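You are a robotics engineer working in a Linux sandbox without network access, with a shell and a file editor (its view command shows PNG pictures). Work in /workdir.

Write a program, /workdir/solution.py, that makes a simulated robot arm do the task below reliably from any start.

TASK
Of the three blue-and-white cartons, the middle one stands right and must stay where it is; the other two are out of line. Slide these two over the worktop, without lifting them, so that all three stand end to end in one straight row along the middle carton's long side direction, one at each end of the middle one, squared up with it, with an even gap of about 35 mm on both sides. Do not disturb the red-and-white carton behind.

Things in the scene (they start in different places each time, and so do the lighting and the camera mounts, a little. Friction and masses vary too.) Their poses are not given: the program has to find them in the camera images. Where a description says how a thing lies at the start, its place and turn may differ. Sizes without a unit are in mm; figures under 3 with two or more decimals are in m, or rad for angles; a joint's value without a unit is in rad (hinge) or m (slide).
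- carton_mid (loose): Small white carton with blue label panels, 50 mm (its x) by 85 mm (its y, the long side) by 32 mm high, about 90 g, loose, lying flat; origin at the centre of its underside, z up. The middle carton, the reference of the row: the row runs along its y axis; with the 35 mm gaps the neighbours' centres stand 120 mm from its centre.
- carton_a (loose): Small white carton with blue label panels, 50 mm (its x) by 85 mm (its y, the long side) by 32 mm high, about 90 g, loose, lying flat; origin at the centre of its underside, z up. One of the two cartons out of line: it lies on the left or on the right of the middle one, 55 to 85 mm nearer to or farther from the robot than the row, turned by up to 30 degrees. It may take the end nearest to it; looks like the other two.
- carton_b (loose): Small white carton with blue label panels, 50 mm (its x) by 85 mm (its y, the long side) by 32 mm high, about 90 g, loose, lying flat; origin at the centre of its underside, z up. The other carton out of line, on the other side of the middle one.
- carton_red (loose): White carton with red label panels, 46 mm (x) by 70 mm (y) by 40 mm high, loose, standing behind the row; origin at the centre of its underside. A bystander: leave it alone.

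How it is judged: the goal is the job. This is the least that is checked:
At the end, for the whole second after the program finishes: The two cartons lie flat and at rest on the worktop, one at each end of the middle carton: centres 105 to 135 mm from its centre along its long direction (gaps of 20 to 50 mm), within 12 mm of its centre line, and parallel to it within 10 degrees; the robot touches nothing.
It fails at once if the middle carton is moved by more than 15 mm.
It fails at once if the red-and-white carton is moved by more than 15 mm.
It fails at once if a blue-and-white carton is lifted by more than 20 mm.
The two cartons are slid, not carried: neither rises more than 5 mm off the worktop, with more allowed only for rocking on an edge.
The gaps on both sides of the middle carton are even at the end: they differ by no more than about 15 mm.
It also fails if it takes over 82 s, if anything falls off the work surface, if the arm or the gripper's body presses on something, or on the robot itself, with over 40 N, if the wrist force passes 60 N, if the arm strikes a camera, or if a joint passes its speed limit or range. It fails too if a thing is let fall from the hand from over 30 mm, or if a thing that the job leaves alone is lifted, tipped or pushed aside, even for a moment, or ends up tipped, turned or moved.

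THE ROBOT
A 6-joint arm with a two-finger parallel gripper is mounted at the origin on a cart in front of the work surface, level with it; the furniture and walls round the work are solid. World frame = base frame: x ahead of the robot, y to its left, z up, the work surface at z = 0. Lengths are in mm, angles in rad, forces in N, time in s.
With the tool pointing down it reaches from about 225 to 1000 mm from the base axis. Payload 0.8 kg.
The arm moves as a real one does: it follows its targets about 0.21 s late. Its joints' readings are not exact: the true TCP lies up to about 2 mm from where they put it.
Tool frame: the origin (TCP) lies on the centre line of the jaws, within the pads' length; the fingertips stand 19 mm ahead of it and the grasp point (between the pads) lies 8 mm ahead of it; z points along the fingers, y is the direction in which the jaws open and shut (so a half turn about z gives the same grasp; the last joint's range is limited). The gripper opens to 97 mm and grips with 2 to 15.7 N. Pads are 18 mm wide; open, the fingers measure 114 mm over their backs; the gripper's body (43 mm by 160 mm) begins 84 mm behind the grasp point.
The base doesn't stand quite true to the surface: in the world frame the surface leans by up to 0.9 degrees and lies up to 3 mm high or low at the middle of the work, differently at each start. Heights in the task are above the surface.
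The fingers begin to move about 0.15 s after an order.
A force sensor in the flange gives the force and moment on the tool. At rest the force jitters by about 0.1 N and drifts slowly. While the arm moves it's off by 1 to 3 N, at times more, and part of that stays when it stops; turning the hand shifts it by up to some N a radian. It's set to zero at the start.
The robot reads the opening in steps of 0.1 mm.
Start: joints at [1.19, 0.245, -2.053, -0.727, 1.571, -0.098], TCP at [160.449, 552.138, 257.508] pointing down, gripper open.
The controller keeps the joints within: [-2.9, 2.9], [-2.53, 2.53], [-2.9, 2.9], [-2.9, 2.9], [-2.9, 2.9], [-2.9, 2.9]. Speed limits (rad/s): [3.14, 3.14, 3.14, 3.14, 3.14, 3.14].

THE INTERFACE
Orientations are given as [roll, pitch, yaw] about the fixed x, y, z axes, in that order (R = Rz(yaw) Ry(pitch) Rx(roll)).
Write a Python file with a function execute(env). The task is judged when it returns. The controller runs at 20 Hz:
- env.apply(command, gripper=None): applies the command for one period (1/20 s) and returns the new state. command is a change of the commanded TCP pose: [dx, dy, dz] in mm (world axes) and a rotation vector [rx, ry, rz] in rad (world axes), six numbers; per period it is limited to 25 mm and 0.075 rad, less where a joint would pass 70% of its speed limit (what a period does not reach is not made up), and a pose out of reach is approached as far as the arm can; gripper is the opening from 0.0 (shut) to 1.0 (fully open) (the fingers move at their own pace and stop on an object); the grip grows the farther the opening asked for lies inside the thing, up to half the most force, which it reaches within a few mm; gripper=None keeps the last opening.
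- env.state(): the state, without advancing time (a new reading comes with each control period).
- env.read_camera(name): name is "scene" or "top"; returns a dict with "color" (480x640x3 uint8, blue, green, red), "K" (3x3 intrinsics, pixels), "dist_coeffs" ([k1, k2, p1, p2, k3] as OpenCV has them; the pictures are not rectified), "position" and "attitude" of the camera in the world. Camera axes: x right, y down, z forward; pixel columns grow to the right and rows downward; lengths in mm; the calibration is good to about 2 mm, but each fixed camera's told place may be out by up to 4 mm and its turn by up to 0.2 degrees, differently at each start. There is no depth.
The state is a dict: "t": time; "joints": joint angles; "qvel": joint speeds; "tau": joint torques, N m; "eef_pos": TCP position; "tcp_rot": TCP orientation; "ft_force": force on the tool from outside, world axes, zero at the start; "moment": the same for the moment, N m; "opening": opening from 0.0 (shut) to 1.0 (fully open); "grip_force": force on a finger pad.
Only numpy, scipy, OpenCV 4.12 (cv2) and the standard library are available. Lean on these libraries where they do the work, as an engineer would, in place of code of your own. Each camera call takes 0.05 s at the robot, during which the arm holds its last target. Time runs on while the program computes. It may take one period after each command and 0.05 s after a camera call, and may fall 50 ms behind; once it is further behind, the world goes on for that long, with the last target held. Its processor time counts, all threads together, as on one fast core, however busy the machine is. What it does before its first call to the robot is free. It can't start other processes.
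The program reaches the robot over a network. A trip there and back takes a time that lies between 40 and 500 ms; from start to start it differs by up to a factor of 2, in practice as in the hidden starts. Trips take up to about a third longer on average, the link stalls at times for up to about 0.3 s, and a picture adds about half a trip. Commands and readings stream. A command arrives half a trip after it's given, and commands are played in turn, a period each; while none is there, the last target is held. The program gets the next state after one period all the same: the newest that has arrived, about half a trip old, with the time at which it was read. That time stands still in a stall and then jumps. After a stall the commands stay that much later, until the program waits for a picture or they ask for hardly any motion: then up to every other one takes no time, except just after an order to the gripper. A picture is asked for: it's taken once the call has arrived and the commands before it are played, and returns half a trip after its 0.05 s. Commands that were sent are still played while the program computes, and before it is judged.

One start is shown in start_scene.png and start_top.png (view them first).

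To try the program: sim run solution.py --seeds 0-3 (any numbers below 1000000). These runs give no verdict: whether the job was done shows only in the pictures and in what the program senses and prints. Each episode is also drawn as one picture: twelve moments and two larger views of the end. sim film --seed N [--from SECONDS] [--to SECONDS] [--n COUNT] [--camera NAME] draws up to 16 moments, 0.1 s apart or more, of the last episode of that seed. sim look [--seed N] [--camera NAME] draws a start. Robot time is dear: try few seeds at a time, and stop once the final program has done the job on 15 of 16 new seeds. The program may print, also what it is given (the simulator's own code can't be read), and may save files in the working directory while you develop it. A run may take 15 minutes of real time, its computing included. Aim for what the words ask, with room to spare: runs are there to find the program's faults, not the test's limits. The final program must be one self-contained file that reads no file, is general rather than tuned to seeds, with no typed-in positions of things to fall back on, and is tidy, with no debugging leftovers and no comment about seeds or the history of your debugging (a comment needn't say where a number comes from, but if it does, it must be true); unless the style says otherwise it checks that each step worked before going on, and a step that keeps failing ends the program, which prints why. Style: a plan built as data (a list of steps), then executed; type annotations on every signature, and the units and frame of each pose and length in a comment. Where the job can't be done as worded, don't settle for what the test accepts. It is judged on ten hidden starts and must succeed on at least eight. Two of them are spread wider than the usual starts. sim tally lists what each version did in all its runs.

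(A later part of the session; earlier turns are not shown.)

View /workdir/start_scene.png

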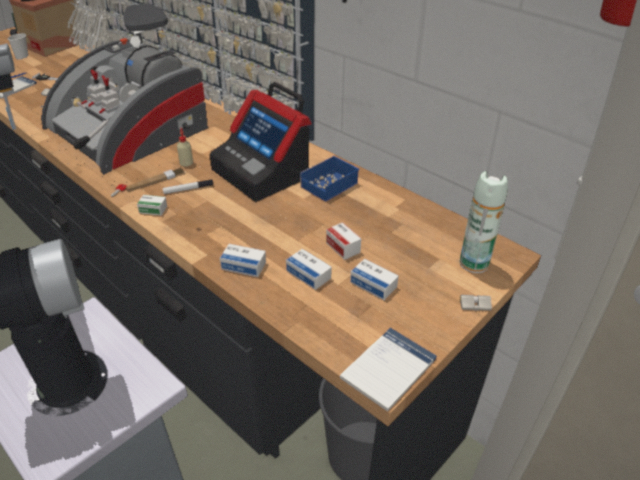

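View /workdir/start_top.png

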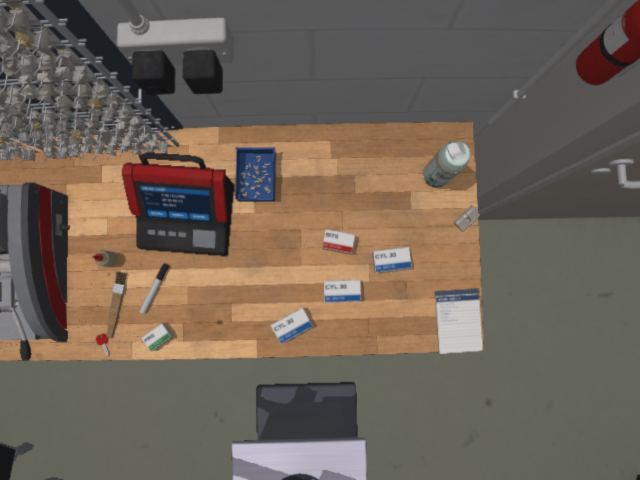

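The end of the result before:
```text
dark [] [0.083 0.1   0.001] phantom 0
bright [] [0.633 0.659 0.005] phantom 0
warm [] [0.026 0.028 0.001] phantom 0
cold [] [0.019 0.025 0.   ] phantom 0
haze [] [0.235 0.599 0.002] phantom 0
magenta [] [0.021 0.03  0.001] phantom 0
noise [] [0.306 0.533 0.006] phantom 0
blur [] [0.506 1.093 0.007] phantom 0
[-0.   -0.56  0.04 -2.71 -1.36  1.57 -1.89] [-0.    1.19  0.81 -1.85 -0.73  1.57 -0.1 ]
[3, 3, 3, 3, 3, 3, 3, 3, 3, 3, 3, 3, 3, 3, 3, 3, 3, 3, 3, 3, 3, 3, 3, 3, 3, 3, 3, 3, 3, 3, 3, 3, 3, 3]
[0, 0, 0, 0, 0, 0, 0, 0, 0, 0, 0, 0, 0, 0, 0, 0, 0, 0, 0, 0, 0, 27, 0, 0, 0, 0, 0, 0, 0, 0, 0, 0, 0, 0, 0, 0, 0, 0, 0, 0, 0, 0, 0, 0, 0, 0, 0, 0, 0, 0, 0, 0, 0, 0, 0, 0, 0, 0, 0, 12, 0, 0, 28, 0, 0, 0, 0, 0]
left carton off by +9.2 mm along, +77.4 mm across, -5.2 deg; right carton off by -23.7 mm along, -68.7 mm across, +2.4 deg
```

```bash
cd /workdir; (cat solution.py; echo "WRIST_RANGE=2.25; AIM=(0.2,0.002)") > exp.py; sim run exp.py --seeds 9; cat solution.py; awk 'length>120' solution.py
```

```text
seed 9: ran (61.7 s, 0.06 s of it while the program computed)
  peaks (forces smoothed over 0.04 s; joint_speed as a share of its limit): {'wrist_N': 15.09, 'joint_speed': 0.33}
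  printed:
    Sliding the left carton: left carton off by +31.2 mm along, +68.0 mm across, -25.0 deg; right carton off by -9.4 mm along, -54.6 mm across, +24.0 deg
    Sliding the right carton: left carton off by -1.3 mm along, -5.9 mm across, +0.0 deg; right carton off by -9.4 mm along, -54.6 mm across, +24.0 deg
    Sliding the left carton: left carton off by -1.3 mm along, -5.9 mm across, +0.0 deg; right carton off by -1.2 mm along, +1.8 mm across, +2.1 deg
    Sliding the right carton: left carton off by -0.7 mm along, -0.7 mm across, +1.1 deg; right carton off by -1.1 mm along, +1.8 mm across, +2.1 deg
    Stopped: no time for another slide: left carton off by -0.7 mm along, -0.7 mm across, +1.1 deg; right carton off by -1.2 mm along, -0.3 mm across, +0.3 deg
seed 9 drawn, picture: /workdir/pics/film_12_9.png
1 run
"""Slide two cartons into a row with the middle one.

Each round takes a picture from above, builds a plan (a list of steps) for the carton that is
farthest from its place, and executes it: the jaws close lightly on the carton's long sides and
guide it over the worktop, sinking a little to keep it on the surface. The next picture
checks the result and shows the offset between camera and arm, which later rounds allow for.

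Units are mm, rad, N and s. Poses are in the world (base) frame unless a comment says otherwise.
A planar pose is [x mm, y mm, yaw rad], the yaw being the direction of a carton's long side.
A tool pose is [x mm, y mm, z mm, yaw rad] of the TCP, pointing down, the yaw being that of its x axis.
"""
from dataclasses import dataclass
from itertools import product
from typing import Any, Callable, Optional, Union

import cv2
import numpy as np
from scipy.optimize import least_squares
from scipy.spatial.transform import Rotation
from scipy.special import expit

# Cartons and row.
LENGTH, WIDTH, HEIGHT = 85.0, 50.0, 32.0    # mm, carton frame
STRIPE_OFFSET = 17.0                        # mm, carton frame: centre to the middle of the blue stripe
PITCH = LENGTH + 35.0                       # mm between centres along the row
AIM = (2.5, np.radians(2.0))                # mm, rad off its place: a carton is left as it is
ROW_SHIFT_LIMIT = 6.0                       # mm the middle carton may seem to move between pictures

# Gripper.
FULL_OPENING = 97.0                         # mm along tool y
FINGER_SIZE = (18.0, 8.5)                   # mm along tool x and y
FINGERTIP = 19.0                            # mm ahead of the TCP along tool z
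SQUEEZE = 1.5                               # mm along tool y by which the opening is asked into the carton
FIRM_GRIP = 6.5                             # N on a pad that a squeeze must reach
LIGHT_GRIP = (0.7, 1.9)                     # N on a pad: guides the carton, yet lets the pads slip down it
GRIP_STIFFNESS = 22.0                       # N on a pad per mm asked into the carton
SLACK = 0.4                                 # mm along tool y between slack jaws and the carton
RELEASE_OPENING = 68.0                      # mm along tool y

# Arm.
GRIP_Z = FINGERTIP + 11.0                   # mm, world z of the TCP: fingertips clear of a high worktop
HOVER_Z = FINGERTIP + 75.0                  # mm, world z of the TCP: fingertips above all cartons
LOOK_POSITION = (230.0, 250.0, 170.0)       # mm, world, TCP: the arm hides nothing on the worktop
SEAT_DEPTH = 0.3                            # mm down world z with which a slide begins
SINK_SLOPE = np.tan(np.radians(1.1))        # mm down world z per mm slid: more than the worktop leans
WRIST_OFFSET = 56.0                         # mm by which the TCP lies beside the plane of the arm
WRIST_RANGE = 2.7                           # rad of the last joint that plans may use
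TRAVEL, RISE, APPROACH, SLIDE = (300.0, 0.9), (100.0, 0.5), (60.0, 0.5), (35.0, 0.3)    # mean mm/s and rad/s
PERIOD = 0.05                               # s
ARRIVAL = 4.0                               # mm, world, by which the unloaded TCP may miss its target
FORCE_LIMIT = 28.0                          # N at the wrist
WAIT_LIMIT = 2.5                            # s for arm or fingers to come to rest
ENOUGH_ROOM = 16.0                          # mm of clearance in the world's xy plane
LAST_START = 57.0                           # s after which there is no time for another round
ATTEMPTS = 3


class StepFailed(Exception):
    """A step did not have its intended effect."""


# ---------------------------------------------------------------- geometry

def axes(yaw: float) -> np.ndarray:
    """Rows: the world's unit vectors along and across the direction yaw (rad)."""
    return np.array([[np.cos(yaw), np.sin(yaw)], [-np.sin(yaw), np.cos(yaw)]])


def wrap(angle: float, period: float) -> float:
    """The equivalent of angle (rad) that is nearest to zero."""
    return (angle + period / 2) % period - period / 2


def shifted(pose: np.ndarray, along: float, across: float) -> np.ndarray:
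    """The planar pose (world) moved along and across (mm, its own frame)."""
    return np.append(pose[:2] + np.array([along, across]) @ axes(pose[2]), pose[2])


def local(points: np.ndarray, pose: np.ndarray) -> np.ndarray:
    """World xy points (mm) as [along, across] (mm) in the frame of a planar pose."""
    return (points - pose[:2]) @ axes(pose[2]).T


def box_distance(points: np.ndarray, pose: np.ndarray,
                 size: tuple[float, float] = (LENGTH, WIDTH)) -> np.ndarray:
    """Distance (mm, negative inside) of world xy points from a rectangle (size in mm) at a planar pose."""
    excess = np.abs(local(points, pose)) - np.array(size) / 2
    along, across = excess[..., 0], excess[..., 1]
    return np.hypot(np.maximum(along, 0), np.maximum(across, 0)) + np.minimum(np.maximum(along, across), 0)


# ---------------------------------------------------------------- vision

class TopView:
    """A picture from the top camera, its pixels sorted into wood, blue and other things."""

    def __init__(self, shot: dict[str, Any]) -> None:
        self.shot = shot
        channels = cv2.split(shot["color"].astype(np.float32) + 1.0)
        whiteness = np.minimum.reduce(channels)
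        whitest = whiteness >= np.percentile(whiteness, 99.5)
        blue, green, red = (channel * (220.0 / channel[whitest].mean()) for channel in channels)
        ratio = blue / red
        warm = ((ratio < 0.7) & (green > 1.15 * blue) & (red > 60)).astype(np.uint8)
        outlines, _ = cv2.findContours(cv2.morphologyEx(warm, cv2.MORPH_OPEN, np.ones((5, 5))),
                                       cv2.RETR_EXTERNAL, cv2.CHAIN_APPROX_SIMPLE)
        if not outlines:
            raise StepFailed("the worktop is not in the picture")
        worktop = cv2.fillConvexPoly(np.zeros_like(warm), cv2.convexHull(max(outlines, key=cv2.contourArea)), 1)
        self.worktop = cv2.erode(worktop, np.ones((9, 9))) > 0
        wood_ratio = float(np.median(ratio[self.worktop & (warm > 0)]))
        # Near zero on wood, lit or shaded, and about equally high on white and on blue.
        self.contrast = blue - wood_ratio * red
        self.things = (ratio > (wood_ratio + 1.0) / 2) | (green < 0.55 * red)
        self.blue = (worktop > 0) & (ratio > 1.35) & (blue > 1.12 * green)

    def to_world(self, pixels: np.ndarray, height: float) -> np.ndarray:
        """World xy (mm) at which the rays of pixels [column, row] reach world z = height (mm)."""
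        ideal = cv2.undistortPoints(pixels.astype(np.float64).reshape(-1, 1, 2),
                                    self.shot["K"], self.shot["dist_coeffs"]).reshape(-1, 2)
        rays = Rotation.from_euler("xyz", self.shot["attitude"]).apply(np.c_[ideal, np.ones(len(ideal))])
        origin = np.asarray(self.shot["position"])
        return origin[:2] + rays[:, :2] * (height - origin[2]) / rays[:, 2:]

    def cartons(self) -> list[np.ndarray]:
        """Planar poses (world) of the cartons, found by the blue stripe on their tops; best fit first."""
        outlines, _ = cv2.findContours(cv2.morphologyEx(self.blue.astype(np.uint8), cv2.MORPH_CLOSE, np.ones((3, 3))),
                                       cv2.RETR_EXTERNAL, cv2.CHAIN_APPROX_NONE)
        fits = []
        for outline in outlines:
            centre, size, degrees = cv2.minAreaRect(self.to_world(outline, HEIGHT).astype(np.float32))
            if not (0.5 * LENGTH < max(size) < 1.2 * LENGTH and min(size) < 0.65 * WIDTH):
                continue
            stripe = np.array([*centre, np.radians(degrees + 90 * (size[0] < size[1]))])
            surroundings = np.zeros(self.blue.shape, np.uint8)
            cv2.drawContours(surroundings, [outline], -1, 1, thickness=50)
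            fits.append(self.fit_carton(stripe, cv2.findNonZero(surroundings).reshape(-1, 2)))
        found: list[np.ndarray] = []
        for _, pose in sorted(filter(None, fits), key=lambda fit: fit[0]):
            if all(box_distance(pose[:2], other) > 0 for other in found):
                found.append(pose)
        return found

    def fit_carton(self, stripe: np.ndarray, pixels: np.ndarray) -> Optional[tuple[float, np.ndarray]]:
        """Relative misfit and planar pose (world) of a carton with its stripe at this planar pose, if any."""
        at_top, at_foot = self.to_world(pixels, HEIGHT), self.to_world(pixels, 0.0)
        contrast, thing = (image[pixels[:, 1], pixels[:, 0]] for image in (self.contrast, self.things))
        guesses = [shifted(stripe, 0.0, side * STRIPE_OFFSET) for side in (1, -1)]
        guess = guesses[np.argmax([thing[box_distance(at_top, pose) < 0].mean() for pose in guesses])]
        distance = box_distance(at_top, guess)
        near = distance < 12.0
        level = float(np.median(contrast[distance < 0]))

        def misfit(model: np.ndarray) -> np.ndarray:
            """Blurred box less picture; model: planar pose, then the contrasts of top, sides and wood."""
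            top, foot = (expit(-box_distance(points[near], model[:3]) / 1.1) for points in (at_top, at_foot))
            return model[3] * top + model[4] * np.maximum(foot - top, 0) + model[5] - contrast[near]

        fit = least_squares(misfit, [*guess, level, level / 2, 0.0], x_scale=[1, 1, 0.03, 5, 5, 5],
                            loss="soft_l1", f_scale=10.0, ftol=1e-5, max_nfev=30)
        pose = fit.x[:3]
        distance = box_distance(at_top, pose)
        inside, around = thing[distance < -2.0], thing[(distance > 6.0) & (distance < 12.0)]
        if min(inside.size, around.size) == 0 or inside.mean() < 0.9 or around.mean() > 0.4:
            return None
        return float(fit.fun.std() / max(fit.x[3], 1.0)), np.append(pose[:2], pose[2] % np.pi)

    def obstacles(self) -> np.ndarray:
        """World xy points (mm) on the outlines of all things on the worktop."""
        solid = cv2.medianBlur((self.things & self.worktop).astype(np.uint8), 3)
        return self.to_world(cv2.findNonZero(solid - cv2.erode(solid, np.ones((3, 3)))), HEIGHT)


@dataclass(frozen=True)
class Scene:
    """What the top camera sees; the sides are "left" and "right" as seen from the robot."""
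    middle: np.ndarray                  # planar pose, world; its yaw points to the left
    outer: dict[str, np.ndarray]        # planar poses, world, by side
    obstacles: np.ndarray               # mm, world xy points

    def place(self, side: str) -> np.ndarray:
        """Planar pose (world) in which the carton of this side belongs."""
        return shifted(self.middle, PITCH if side == "left" else -PITCH, 0.0)

    def error(self, side: str) -> np.ndarray:
        """[along mm, across mm, turn rad] of the carton of this side in the frame of its place."""
        pose, place = self.outer[side], self.place(side)
        return np.append(local(pose[:2], place), wrap(pose[2] - place[2], np.pi))

    def misplacement(self, side: str) -> float:
        """The carton's largest error as a multiple of what is aimed for."""
        return float(np.max(np.abs(self.error(side)) / [AIM[0], AIM[0], AIM[1]]))

    def describe(self) -> str:
        errors = {side: self.error(side) for side in self.outer}
        return "; ".join(f"{side} carton off by {along:+.1f} mm along, {across:+.1f} mm across, "
                         f"{np.degrees(turn):+.1f} deg" for side, (along, across, turn) in errors.items())


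def look(env: Any) -> Scene:
    """Find the three cartons and put them in order along the row."""
    for _ in range(ATTEMPTS):
        view = TopView(env.read_camera("top"))
        found = view.cartons()
        poses = [pose for pose in found if np.linalg.norm(pose[:2] - found[0][:2]) < 4 * PITCH][:3]
        if len(poses) == 3:
            spans = [np.linalg.norm(poses[i - 1][:2] - poses[i - 2][:2]) for i in range(3)]
            middle = poses.pop(int(np.argmax(spans)))
            right, left = np.argsort([local(pose[:2], middle)[0] for pose in poses])
            return Scene(middle, {"left": poses[left], "right": poses[right]}, view.obstacles())
    raise StepFailed(f"the top camera shows {len(poses)} blue-and-white cartons, not 3")


# ---------------------------------------------------------------- planning

@dataclass(frozen=True)
class Move:
    """Step: take the tool along straight lines through the waypoints."""
    name: str
    waypoints: list[np.ndarray]         # tool poses, world
    speed: tuple[float, float]          # mean mm/s and rad/s
    tolerance: float = ARRIVAL          # mm, world, by which the TCP may miss the last waypoint


@dataclass(frozen=True)
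class Open:
    """Step: set the empty jaws to an opening."""
    name: str
    opening: float                      # mm along tool y


@dataclass(frozen=True)
class Squeeze:
    """Step: close the jaws firmly on the long sides of a carton, which centres it and squares it up."""
    name: str


@dataclass(frozen=True)
class Ease:
    """Step: go from a firm grip to a light one."""
    name: str


@dataclass(frozen=True)
class Slacken:
    """Step: just free the carton, so that the arm, no longer bent by drag, nudges it the rest of the way."""
    name: str


Step = Union[Move, Open, Squeeze, Ease, Slacken]


def room(obstacles: np.ndarray, pose: np.ndarray, size: tuple[float, float]) -> float:
    """Clearance (mm, at most ENOUGH_ROOM) of a rectangle (mm) at a planar pose from world xy points."""
    return float(box_distance(obstacles, pose, size).min(initial=ENOUGH_ROOM))


def finger_room(obstacles: np.ndarray, carton: np.ndarray, shift: float, opening: float) -> float:
    """Clearance (mm) of fingers opening mm apart, shift mm along a carton at this planar pose (world)."""
    return min(room(obstacles, shifted(carton, shift, side * (opening + FINGER_SIZE[1]) / 2), FINGER_SIZE)
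               for side in (1, -1))


def choose_grip(carton: np.ndarray, obstacles: np.ndarray) -> tuple[float, float]:
    """Shift along the carton (mm) and opening (mm) with the most room on both faces of the fingers."""
    options = list(product((0.0, 8.0, -8.0, 16.0, -16.0), (82.0, 78.0, 74.0, 70.0, 66.0)))
    scores = [min(finger_room(obstacles, carton, shift, opening), (opening - WIDTH) / 2) - 0.1 * abs(shift)
              for shift, opening in options]
    return options[int(np.argmax(scores))]


def choose_route(start: np.ndarray, goal: np.ndarray, shift: float, obstacles: np.ndarray) -> list[np.ndarray]:
    """Planar poses (world) of the carton from start to goal, bent where that gains clearance."""
    routes, scores = [], []
    for detour, progress, turned in product((0.0, 12.0, -12.0, 24.0, -24.0), (0.5, 0.15), (0.5, 1.0)):
        via = shifted(np.append(start[:2] + progress * (goal - start)[:2], goal[2]), detour, 0.0)
        via[2] = start[2] + turned * (goal[2] - start[2])
        clearances = [min(room(obstacles, pose, (LENGTH, WIDTH)), finger_room(obstacles, pose, shift, WIDTH))
                      for pose in (*np.linspace(start, via, 5)[1:], *np.linspace(via, goal, 6)[1:-1])]
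        routes.append([start, via, goal])
        scores.append(min(clearances) + 0.2 * np.mean(clearances) - 0.02 * abs(detour))
    return routes[int(np.argmax(scores))]


def choose_half_turn(hands: list[np.ndarray], present_yaw: float) -> float:
    """Multiple of pi (rad) to add to the hand's planar poses (world) so that the last joint stays in range."""
    x, y, yaw = np.transpose(hands)
    base_joint = np.arctan2(y, x) - np.arcsin(WRIST_OFFSET / np.hypot(x, y))
    turns = np.pi * np.arange(-2, 2)
    for turn in turns[np.argsort(np.abs(yaw[0] + turns - present_yaw))]:
        if np.abs(base_joint - yaw - turn).max() < WRIST_RANGE:
            return float(turn)
    raise StepFailed("the last joint cannot turn the carton that far")


def plan_withdrawal(tool: np.ndarray) -> list[Step]:
    """Steps that take the open hand from this tool pose (world) out of the camera's view."""
    look_yaw = np.clip(tool[3], -np.pi / 2, np.pi / 2)      # rad, world: keeps the last joint in range
    return [Move("rise", [np.array([*tool[:2], max(tool[2], HOVER_Z), tool[3]])], RISE),
            Move("clear the view", [np.array([*LOOK_POSITION, look_yaw])], TRAVEL)]


def plan_slide(scene: Scene, side: str, offset: np.ndarray, present_yaw: float) -> list[Step]:
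    """Steps that slide one carton to its place; offset (mm, world xy) turns camera into arm positions."""
    start = scene.outer[side]
    goal = np.append(scene.place(side)[:2], start[2] - scene.error(side)[2])
    distance = box_distance(scene.obstacles, start)
    obstacles = scene.obstacles[(distance > 8.0) & (distance < 150.0)]      # near, but not its own outline
    shift, opening = choose_grip(start, obstacles)
    hands = [shifted(pose, shift, 0.0) + [*offset, 0.0] for pose in choose_route(start, goal, shift, obstacles)]
    turn = choose_half_turn(hands, present_yaw)
    slid = np.cumsum(np.linalg.norm(np.diff(hands, axis=0)[:, :2], axis=1))
    heights = [GRIP_Z, *(GRIP_Z - SEAT_DEPTH - SINK_SLOPE * slid)]
    grip, *path = [np.array([x, y, z, yaw + turn]) for (x, y, yaw), z in zip(hands, heights)]
    return [Open("set the jaws", opening),
            Move("go above the carton", [np.array([*grip[:2], HOVER_Z, grip[3]])], TRAVEL),
            Move("straddle the carton", [grip], APPROACH),
            Squeeze("grip the carton"),
            Ease("ease the grip"),
            Move("slide the carton", [grip - [0.0, 0.0, SEAT_DEPTH, 0.0], *path], SLIDE, tolerance=12.0),
            Slacken("slacken the jaws"),
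            Squeeze("square the carton up"),
            Open("let go", RELEASE_OPENING),
            *plan_withdrawal(path[-1])]


# ---------------------------------------------------------------- execution

class Arm:
    """Executes steps and checks each one against the robot's readings."""

    def __init__(self, env: Any) -> None:
        self.env = env
        self.state = env.state()
        self.target = self.pose()       # commanded tool pose, world

    def pose(self) -> np.ndarray:
        """Measured tool pose (world)."""
        return np.append(self.state["eef_pos"], self.state["tcp_rot"][2])

    def opening(self) -> float:
        """Measured opening (mm along tool y)."""
        return self.state["opening"] * FULL_OPENING

    def holds_carton(self) -> bool:
        """Whether the pads press firmly on something as wide as a carton."""
        return abs(self.opening() - WIDTH) < 2.0 and self.state["grip_force"] > FIRM_GRIP

    def hold_still(self, opening: Optional[float] = None, duration: float = PERIOD) -> None:
        """Keep the target for duration (s), asking for an opening (mm along tool y) if one is given."""
        for _ in range(round(duration / PERIOD)):
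            self.state = self.env.apply(np.zeros(6), None if opening is None else opening / FULL_OPENING)

    def follow(self, step: Move) -> None:
        """Stream the step's path, easing in and out, and stop if the wrist force grows too high."""
        poses = np.array([self.target, *step.waypoints])
        legs = np.diff(poses, axis=0)
        durations = np.maximum(np.linalg.norm(legs[:, :3], axis=1) / step.speed[0], np.abs(legs[:, 3]) / step.speed[1])
        knots = np.append(0.0, np.cumsum(durations + 1e-6))
        limit = max(FORCE_LIMIT, np.linalg.norm(self.state["ft_force"]) + 5.0)     # N; lets the hand back off
        for phase in np.linspace(0, 1, int(knots[-1] / PERIOD) + 4)[1:]:
            target = np.array([np.interp(knots[-1] * phase ** 2 * (3 - 2 * phase), knots, axis) for axis in poses.T])
            change, self.target = target - self.target, target
            self.state = self.env.apply(np.array([*change[:3], 0.0, 0.0, change[3]]))
            force = np.linalg.norm(self.state["ft_force"])
            if force > limit:
                raise StepFailed(f"{step.name}: the hand met {force:.0f} N")

    def rests_at_target(self, tolerance: float) -> bool:
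        """Whether the arm stands still with the TCP within tolerance (mm, world) of its target."""
        miss = self.pose() - self.target
        return bool(np.linalg.norm(miss[:3]) < tolerance and abs(wrap(miss[3], 2 * np.pi)) < 0.03
                    and np.abs(self.state["qvel"]).max() < 0.015)

    def wait(self, condition: Callable[[], bool], limit: float = WAIT_LIMIT) -> bool:
        """Hold still until the condition is met, for at most limit (s); returns whether it is."""
        for _ in range(round(limit / PERIOD)):
            if condition():
                return True
            self.hold_still()
        return condition()

    def ease_grip(self) -> bool:
        """Adjust the opening until the pads press lightly; returns whether they do."""
        self.hold_still(duration=0.2)
        asked = self.opening() + 0.05       # mm along tool y
        for _ in range(ATTEMPTS + 1):
            before = self.state["grip_force"]
            self.hold_still(asked)
            self.wait(lambda: abs(self.state["grip_force"] - before) > 0.3, limit=1.2)
            self.hold_still(duration=0.2)
            if LIGHT_GRIP[0] < self.state["grip_force"] < LIGHT_GRIP[1]:
                return True
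            asked += (self.state["grip_force"] - np.mean(LIGHT_GRIP)) / GRIP_STIFFNESS
        return False

    def perform(self, step: Step) -> bool:
        """Execute one step; returns whether the readings show that it worked."""
        if isinstance(step, Move):
            self.follow(step)
            return self.wait(lambda: self.rests_at_target(step.tolerance))
        if isinstance(step, Open):
            self.hold_still(step.opening)
            return self.wait(lambda: abs(self.opening() - step.opening) < 1.5)
        if isinstance(step, Squeeze):
            self.hold_still(WIDTH - SQUEEZE)
            return self.wait(self.holds_carton)
        if isinstance(step, Slacken):
            self.hold_still(self.opening() + SLACK, duration=0.7)
            return self.wait(lambda: self.state["grip_force"] < LIGHT_GRIP[1] and self.rests_at_target(ARRIVAL))
        return self.ease_grip()

    def run(self, plan: list[Step]) -> None:
        """Execute the steps in turn, each one only after the one before is seen to have worked."""
        for step in plan:
            if not self.perform(step):
                raise StepFailed(f"{step.name}: tool at {self.pose().round(2)} for {self.target.round(2)}, "
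                                 f"jaws at {self.opening():.1f} mm with {self.state['grip_force']:.1f} N")

    def recover(self) -> None:
        """After a failed step: ease off, let go, take up the measured pose as the target and withdraw."""
        ease = np.clip(self.pose()[:3] - self.target[:3], -14.0, 14.0)      # mm, world
        self.state = self.env.apply(np.append(ease, np.zeros(3)), max(self.opening(), RELEASE_OPENING) / FULL_OPENING)
        self.hold_still(duration=1.5)
        if self.opening() < RELEASE_OPENING - 2.0:
            raise StepFailed("the jaws do not let go")
        self.target = self.pose()
        self.run(plan_withdrawal(self.target))


def line_up(env: Any) -> Scene:
    """Slide cartons until both are seen in their places; returns the last scene."""
    arm = Arm(env)
    scene = look(env)
    row_centre = scene.middle[:2]       # mm, world xy
    offset = np.zeros(2)                # mm, world xy: position for the arm less position in the camera
    failures = 0
    while True:
        side = max(scene.outer, key=scene.misplacement)
        if scene.misplacement(side) <= 1.0:
            return scene
        if env.state()["t"] > LAST_START:
            raise StepFailed(f"no time for another slide: {scene.describe()}")
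        print(f"Sliding the {side} carton: {scene.describe()}")
        plan = plan_slide(scene, side, offset, arm.target[3])
        try:
            arm.run(plan)
        except StepFailed as failure:
            print(f"Step failed: {failure}")
            arm.recover()
            failures += 1
            if failures == ATTEMPTS:
                raise
            scene = look(env)
        else:
            scene = look(env)
            # The jaws centre the carton, so what error is left across the row is the camera's offset.
            offset -= scene.error(side)[1] * axes(scene.middle[2])[1]
        if np.linalg.norm(scene.middle[:2] - row_centre) > ROW_SHIFT_LIMIT:
            raise StepFailed("the middle carton is no longer where it stood")


def execute(env: Any) -> None:
    try:
        print(f"Done: {line_up(env).describe()}")
    except StepFailed as failure:
        print(f"Stopped: {failure}")
```

```bash
cd /workdir; cat exp.py wrap.txt > dev.py; sim run dev.py --seeds 9 | cut -c1-150
```

View /workdir/pics/film_12_9.png

```text
seed 9: ran (62.38 s, 0.16 s of it while the program computed)
  peaks (forces smoothed over 0.04 s; joint_speed as a share of its limit): {'wrist_N': 14.95, 'joint_speed': 0.33}
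  printed:
    Sliding the left carton: left carton off by +31.2 mm along, +68.0 mm across, -25.0 deg; right carton off by -9.4 mm along, -54.6 mm across, +24.0 
      set the jaws           t=0.9 miss=[ 0.01 -0.   -0.01 -0.  ] open=82.5 g=0.0 F=[-0.1 -0.1  0.1] max=0.4
      go above the carton    t=3.7 miss=[-0.64  1.1   1.35  0.  ] open=82.0 g=0.0 F=[-0.8 -0.8 -0.2] max=3.7
      straddle the carton    t=5.5 miss=[-0.04  0.41  1.19 -0.  ] open=82.0 g=0.0 F=[-0.4 -1.2 -0.6] max=1.6
      grip the carton        t=6.2 miss=[-0.12  0.43  0.69 -0.  ] open=50.1 g=6.5 F=[-0.9 -0.5 -0.3] max=1.6
      ease the grip          t=7.7 miss=[-0.09  0.41  0.69 -0.  ] open=50.2 g=1.3 F=[ 0.1 -1.3 -1.1] max=1.8
      slide the carton       t=10.5 miss=[ 0.41  0.71  1.2  -0.  ] open=50.2 g=3.1 F=[-3.5  2.7  6. ] max=7.9
      slacken the jaws       t=11.2 miss=[ 0.54 -0.12  0.49 -0.  ] open=50.6 g=0.0 F=[-0.4  0.4 -0.6] max=7.5
      square the carton up   t=11.6 miss=[ 0.53 -0.14  0.49 -0.  ] open=50.2 g=7.8 F=[-0.9  0.6  0.2] max=1.1
      let go                 t=12.3 miss=[ 0.54 -0.14  0.49 -0.  ] open=67.6 g=0.0 F=[-0.4  0.5 -0.7] max=1.1
      rise                   t=13.7 miss=[-1.43 -0.05 -0.68 -0.  ] open=68.0 g=0.0 F=[ 0.2  0.2 -1.2] max=2.0
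      clear the view         t=15.9 miss=[ 1.02  0.27  0.83 -0.  ] open=68.0 g=0.0 F=[ 0.6  0.8 -0.1] max=3.7
    Sliding the right carton: left carton off by -1.3 mm along, -5.9 mm across, +0.0 deg; right carton off by -9.4 mm along, -54.6 mm across, +24.0 de
      set the jaws           t=16.9 miss=[ 0.17  0.44  0.76 -0.  ] open=81.0 g=0.0 F=[-0.2  0.4 -0.4] max=0.9
      go above the carton    t=20.7 miss=[-0.52  1.02  0.95  0.  ] open=82.0 g=0.0 F=[-5.9 -0.3 -0.3] max=7.7
      straddle the carton    t=22.6 miss=[0.29 0.4  1.29 0.  ] open=82.0 g=0.0 F=[-5.7 -0.6 -0.2] max=7.1
      grip the carton        t=23.3 miss=[0.25 0.42 0.81 0.  ] open=50.2 g=7.8 F=[-6.1 -0.5  0.3] max=6.9
      ease the grip          t=24.1 miss=[0.25 0.42 0.81 0.  ] open=50.4 g=1.8 F=[-5.8 -0.6 -0.3] max=6.2
      slide the carton       t=26.5 miss=[ 5.37 -1.82  1.46  0.  ] open=50.5 g=6.1 F=[ 0.  -0.5 13. ] max=13.3
      slacken the jaws       t=27.2 miss=[-1.16  1.18 -2.04 -0.  ] open=50.9 g=0.7 F=[-4.5  0.5  2.1] max=13.2
      square the carton up   t=27.6 miss=[-1.41  1.07 -0.26 -0.  ] open=50.5 g=7.8 F=[-6.   0.9 -1.3] max=6.2
      let go                 t=28.3 miss=[-1.34  0.94  0.24 -0.  ] open=67.5 g=0.0 F=[-6.3  0.8 -0.4] max=6.5
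      rise                   t=29.8 miss=[-0.52  0.51 -0.19 -0.  ] open=68.0 g=0.0 F=[-6.7  0.4  0. ] max=7.7
      clear the view         t=32.4 miss=[ 0.15 -0.42  0.66 -0.  ] open=68.0 g=0.0 F=[-6.3  0.4 -0.4] max=8.2
    Sliding the left carton: left carton off by -1.3 mm along, -5.9 mm across, +0.0 deg; right carton off by -1.1 mm along, +1.8 mm across, +2.2 deg
      set the jaws           t=33.5 miss=[0.23 0.45 1.02 0.  ] open=81.6 g=0.0 F=[-6.2 -0.  -0.4] max=6.7
      go above the carton    t=35.6 miss=[-0.58  1.51  1.35  0.  ] open=82.0 g=0.0 F=[-6.6  0.7 -0.7] max=7.5
      straddle the carton    t=37.4 miss=[-0.02  0.41  1.12 -0.  ] open=82.0 g=0.0 F=[-6.3  0.9  0.1] max=7.3
      grip the carton        t=38.2 miss=[-0.02  0.41  0.7  -0.  ] open=50.1 g=7.8 F=[-5.7  1.2 -0.9] max=7.4
      ease the grip          t=39.7 miss=[-0.02  0.41  0.7  -0.  ] open=50.2 g=1.5 F=[-5.7  0.9 -0.8] max=5.9
      slide the carton       t=40.0 miss=[ 5.81 -1.16  1.12  0.  ] open=50.2 g=1.5 F=[-5.6  0.8 -0.7] max=5.8
      slacken the jaws       t=40.7 miss=[ 0.41 -0.9   0.12 -0.  ] open=50.6 g=0.7 F=[-4.8  0.7  0.9] max=6.5
      square the carton up   t=41.1 miss=[-0.4  -0.18 -0.17 -0.  ] open=50.2 g=7.2 F=[-5.3  0.2  0.9] max=5.9
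      let go                 t=41.8 miss=[-1.06  1.02 -0.42  0.  ] open=67.6 g=0.0 F=[-6.2  0.5 -0.5] max=6.6
      rise                   t=43.2 miss=[-1.16  1.06 -0.43  0.  ] open=68.0 g=0.0 F=[-6.3  0.8 -1.3] max=7.7
      clear the view         t=45.4 miss=[ 1.08  0.25  0.83 -0.  ] open=68.0 g=0.0 F=[-6.   0.  -0.2] max=7.5
    Sliding the right carton: left carton off by -0.8 mm along, -0.7 mm across, +1.1 deg; right carton off by -1.1 mm along, +1.7 mm across, +2.2 deg
      set the jaws           t=46.5 miss=[ 0.18  0.42  0.76 -0.  ] open=81.3 g=0.0 F=[-5.8  0.1  0. ] max=5.9
      go above the carton    t=49.2 miss=[-0.43  1.35  1.05  0.  ] open=82.0 g=0.0 F=[-6.4  0.8 -0.7] max=9.0
      straddle the carton    t=50.9 miss=[ 0.19  0.39  1.31 -0.  ] open=82.0 g=0.0 F=[-6.9  0.8 -0.6] max=7.1
      grip the carton        t=51.6 miss=[ 0.16  0.41  0.78 -0.  ] open=50.1 g=7.8 F=[-6.5  0.3 -0.3] max=7.6
      ease the grip          t=53.2 miss=[ 0.16  0.41  0.77 -0.  ] open=50.2 g=1.5 F=[-6.3  0.2 -0.9] max=6.7
      slide the carton       t=54.1 miss=[-1.6  -0.66  0.64 -0.  ] open=50.4 g=2.5 F=[-6.   0.6  5.1] max=7.9
      slacken the jaws       t=54.8 miss=[-1.42  0.49 -0.44 -0.  ] open=50.8 g=0.1 F=[-6.9  0.6 -0.8] max=9.6
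      square the carton up   t=55.3 miss=[-0.23  0.67 -0.08 -0.  ] open=50.1 g=7.8 F=[-6.3  0.4 -1.6] max=7.2
      let go                 t=55.9 miss=[ 0.11  0.49  0.1  -0.  ] open=66.7 g=0.0 F=[-6.2  0.3 -0.4] max=6.7
      rise                   t=57.3 miss=[-0.09  0.59 -0.06 -0.  ] open=68.0 g=0.0 F=[-6.6  0.5 -0.7] max=6.9
      clear the view         t=60.1 miss=[-0.18 -0.66  0.38 -0.  ] open=68.0 g=0.0 F=[-6.7  0.8 -1.1] max=7.7
    Stopped: no time for another slide: left carton off by -0.8 mm along, -0.7 mm across, +1.0 deg; right carton off by -1.3 mm along, -0.3 mm across,
    log 8231
seed 9 drawn, picture: /workdir/pics/film_13_9.png
1 run
```

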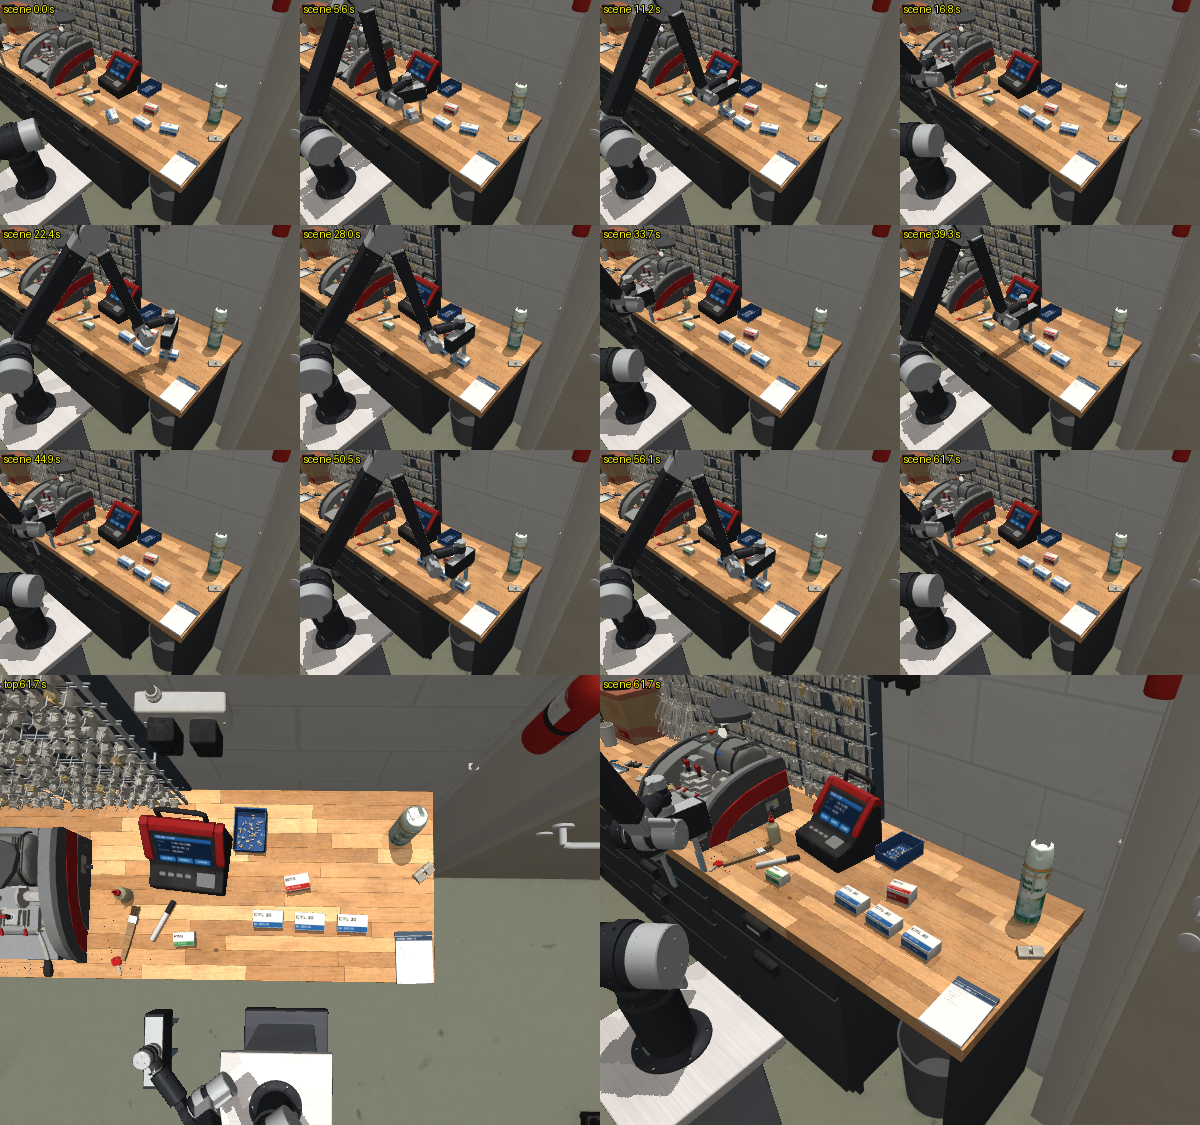

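```bash
cd /workdir; python3 - <<'E'
s=open('solution.py').read()
def rep(a,b):
    global s
    assert s.count(a)==1,a
    s=s.replace(a,b)
rep("(0.7, 1.9)","(0.5, 1.6)")
rep("self.opening() + 0.05 ","self.opening() + 0.08 ")
rep("WAIT_LIMIT = 2.5 ","LAG = 0.6                                   # s before readings show the effect of a command\nWAIT_LIMIT = 2.5 ")
rep("            self.follow(step)\n","            self.follow(step)\n            self.hold_still(duration=LAG)\n")
rep('"""Step: set the empty jaws to an opening."""','"""Step: set the jaws to an opening wider than a carton."""')
open('solution.py','w').write(s)
E
sim run solution.py --seeds 100-103 | tee f1.txt | sed 's/carton off by//g; s/ mm//g; s/(forces.*limit)//'
```

```text
seed 100: ran (34.73 s)
  peaks : {'wrist_N': 5.76, 'joint_speed': 0.39}
  printed:
    Sliding the right carton: left  +16.7 along, +60.7 across, +23.4 deg; right  -18.5 along, -72.0 across, -12.4 deg
    Sliding the left carton: left  +16.7 along, +60.6 across, +23.4 deg; right  -0.1 along, -0.5 across, +0.5 deg
    Done: left  +0.4 along, +1.0 across, +0.8 deg; right  -0.1 along, -0.6 across, +0.5 deg
seed 101: ran (35.54 s, 0.11 s of it while the program computed)
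  peaks : {'wrist_N': 5.32, 'joint_speed': 0.35}
  printed:
    Sliding the right carton: left  +30.5 along, +76.8 across, -7.9 deg; right  -16.8 along, -78.9 across, +10.1 deg
    Sliding the left carton: left  +30.5 along, +76.8 across, -7.9 deg; right  -0.8 along, -1.2 across, +0.6 deg
    Done: left  +1.6 along, +1.5 across, +0.4 deg; right  -0.8 along, -1.3 across, +0.6 deg
seed 102: ran (52.88 s)
  peaks : {'wrist_N': 3.43, 'joint_speed': 0.31}
  printed:
    Sliding the right carton: left  +11.3 along, +68.0 across, +3.6 deg; right  -16.3 along, -79.7 across, -8.9 deg
    Sliding the left carton: left  +11.3 along, +68.0 across, +3.6 deg; right  -1.3 along, -3.4 across, +0.6 deg
    Sliding the right carton: left  +0.7 along, +0.7 across, +0.6 deg; right  -1.3 along, -3.5 across, +0.6 deg
    Done: left  +0.7 along, +0.6 across, +0.6 deg; right  -0.1 along, -0.1 across, +0.5 deg
seed 103: ran (38.82 s, 0.1 s of it while the program computed)
  peaks : {'wrist_N': 3.11, 'joint_speed': 0.38}
  printed:
    Sliding the right carton: left  -5.6 along, +62.6 across, +13.4 deg; right  -9.6 along, -71.5 across, +8.8 deg
    Sliding the left carton: left  -5.6 along, +62.6 across, +13.4 deg; right  -0.7 along, -1.1 across, +0.5 deg
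    Done: left  +0.4 along, +0.4 across, -0.1 deg; right  -0.7 along, -1.0 across, +0.5 deg
seed 100 drawn, picture: /workdir/pics/film_17_100.png
seed 101 drawn, picture: /workdir/pics/film_17_101.png
seed 102 drawn, picture: /workdir/pics/film_17_102.png
seed 103 drawn, picture: /workdir/pics/film_17_103.png
4 run
```

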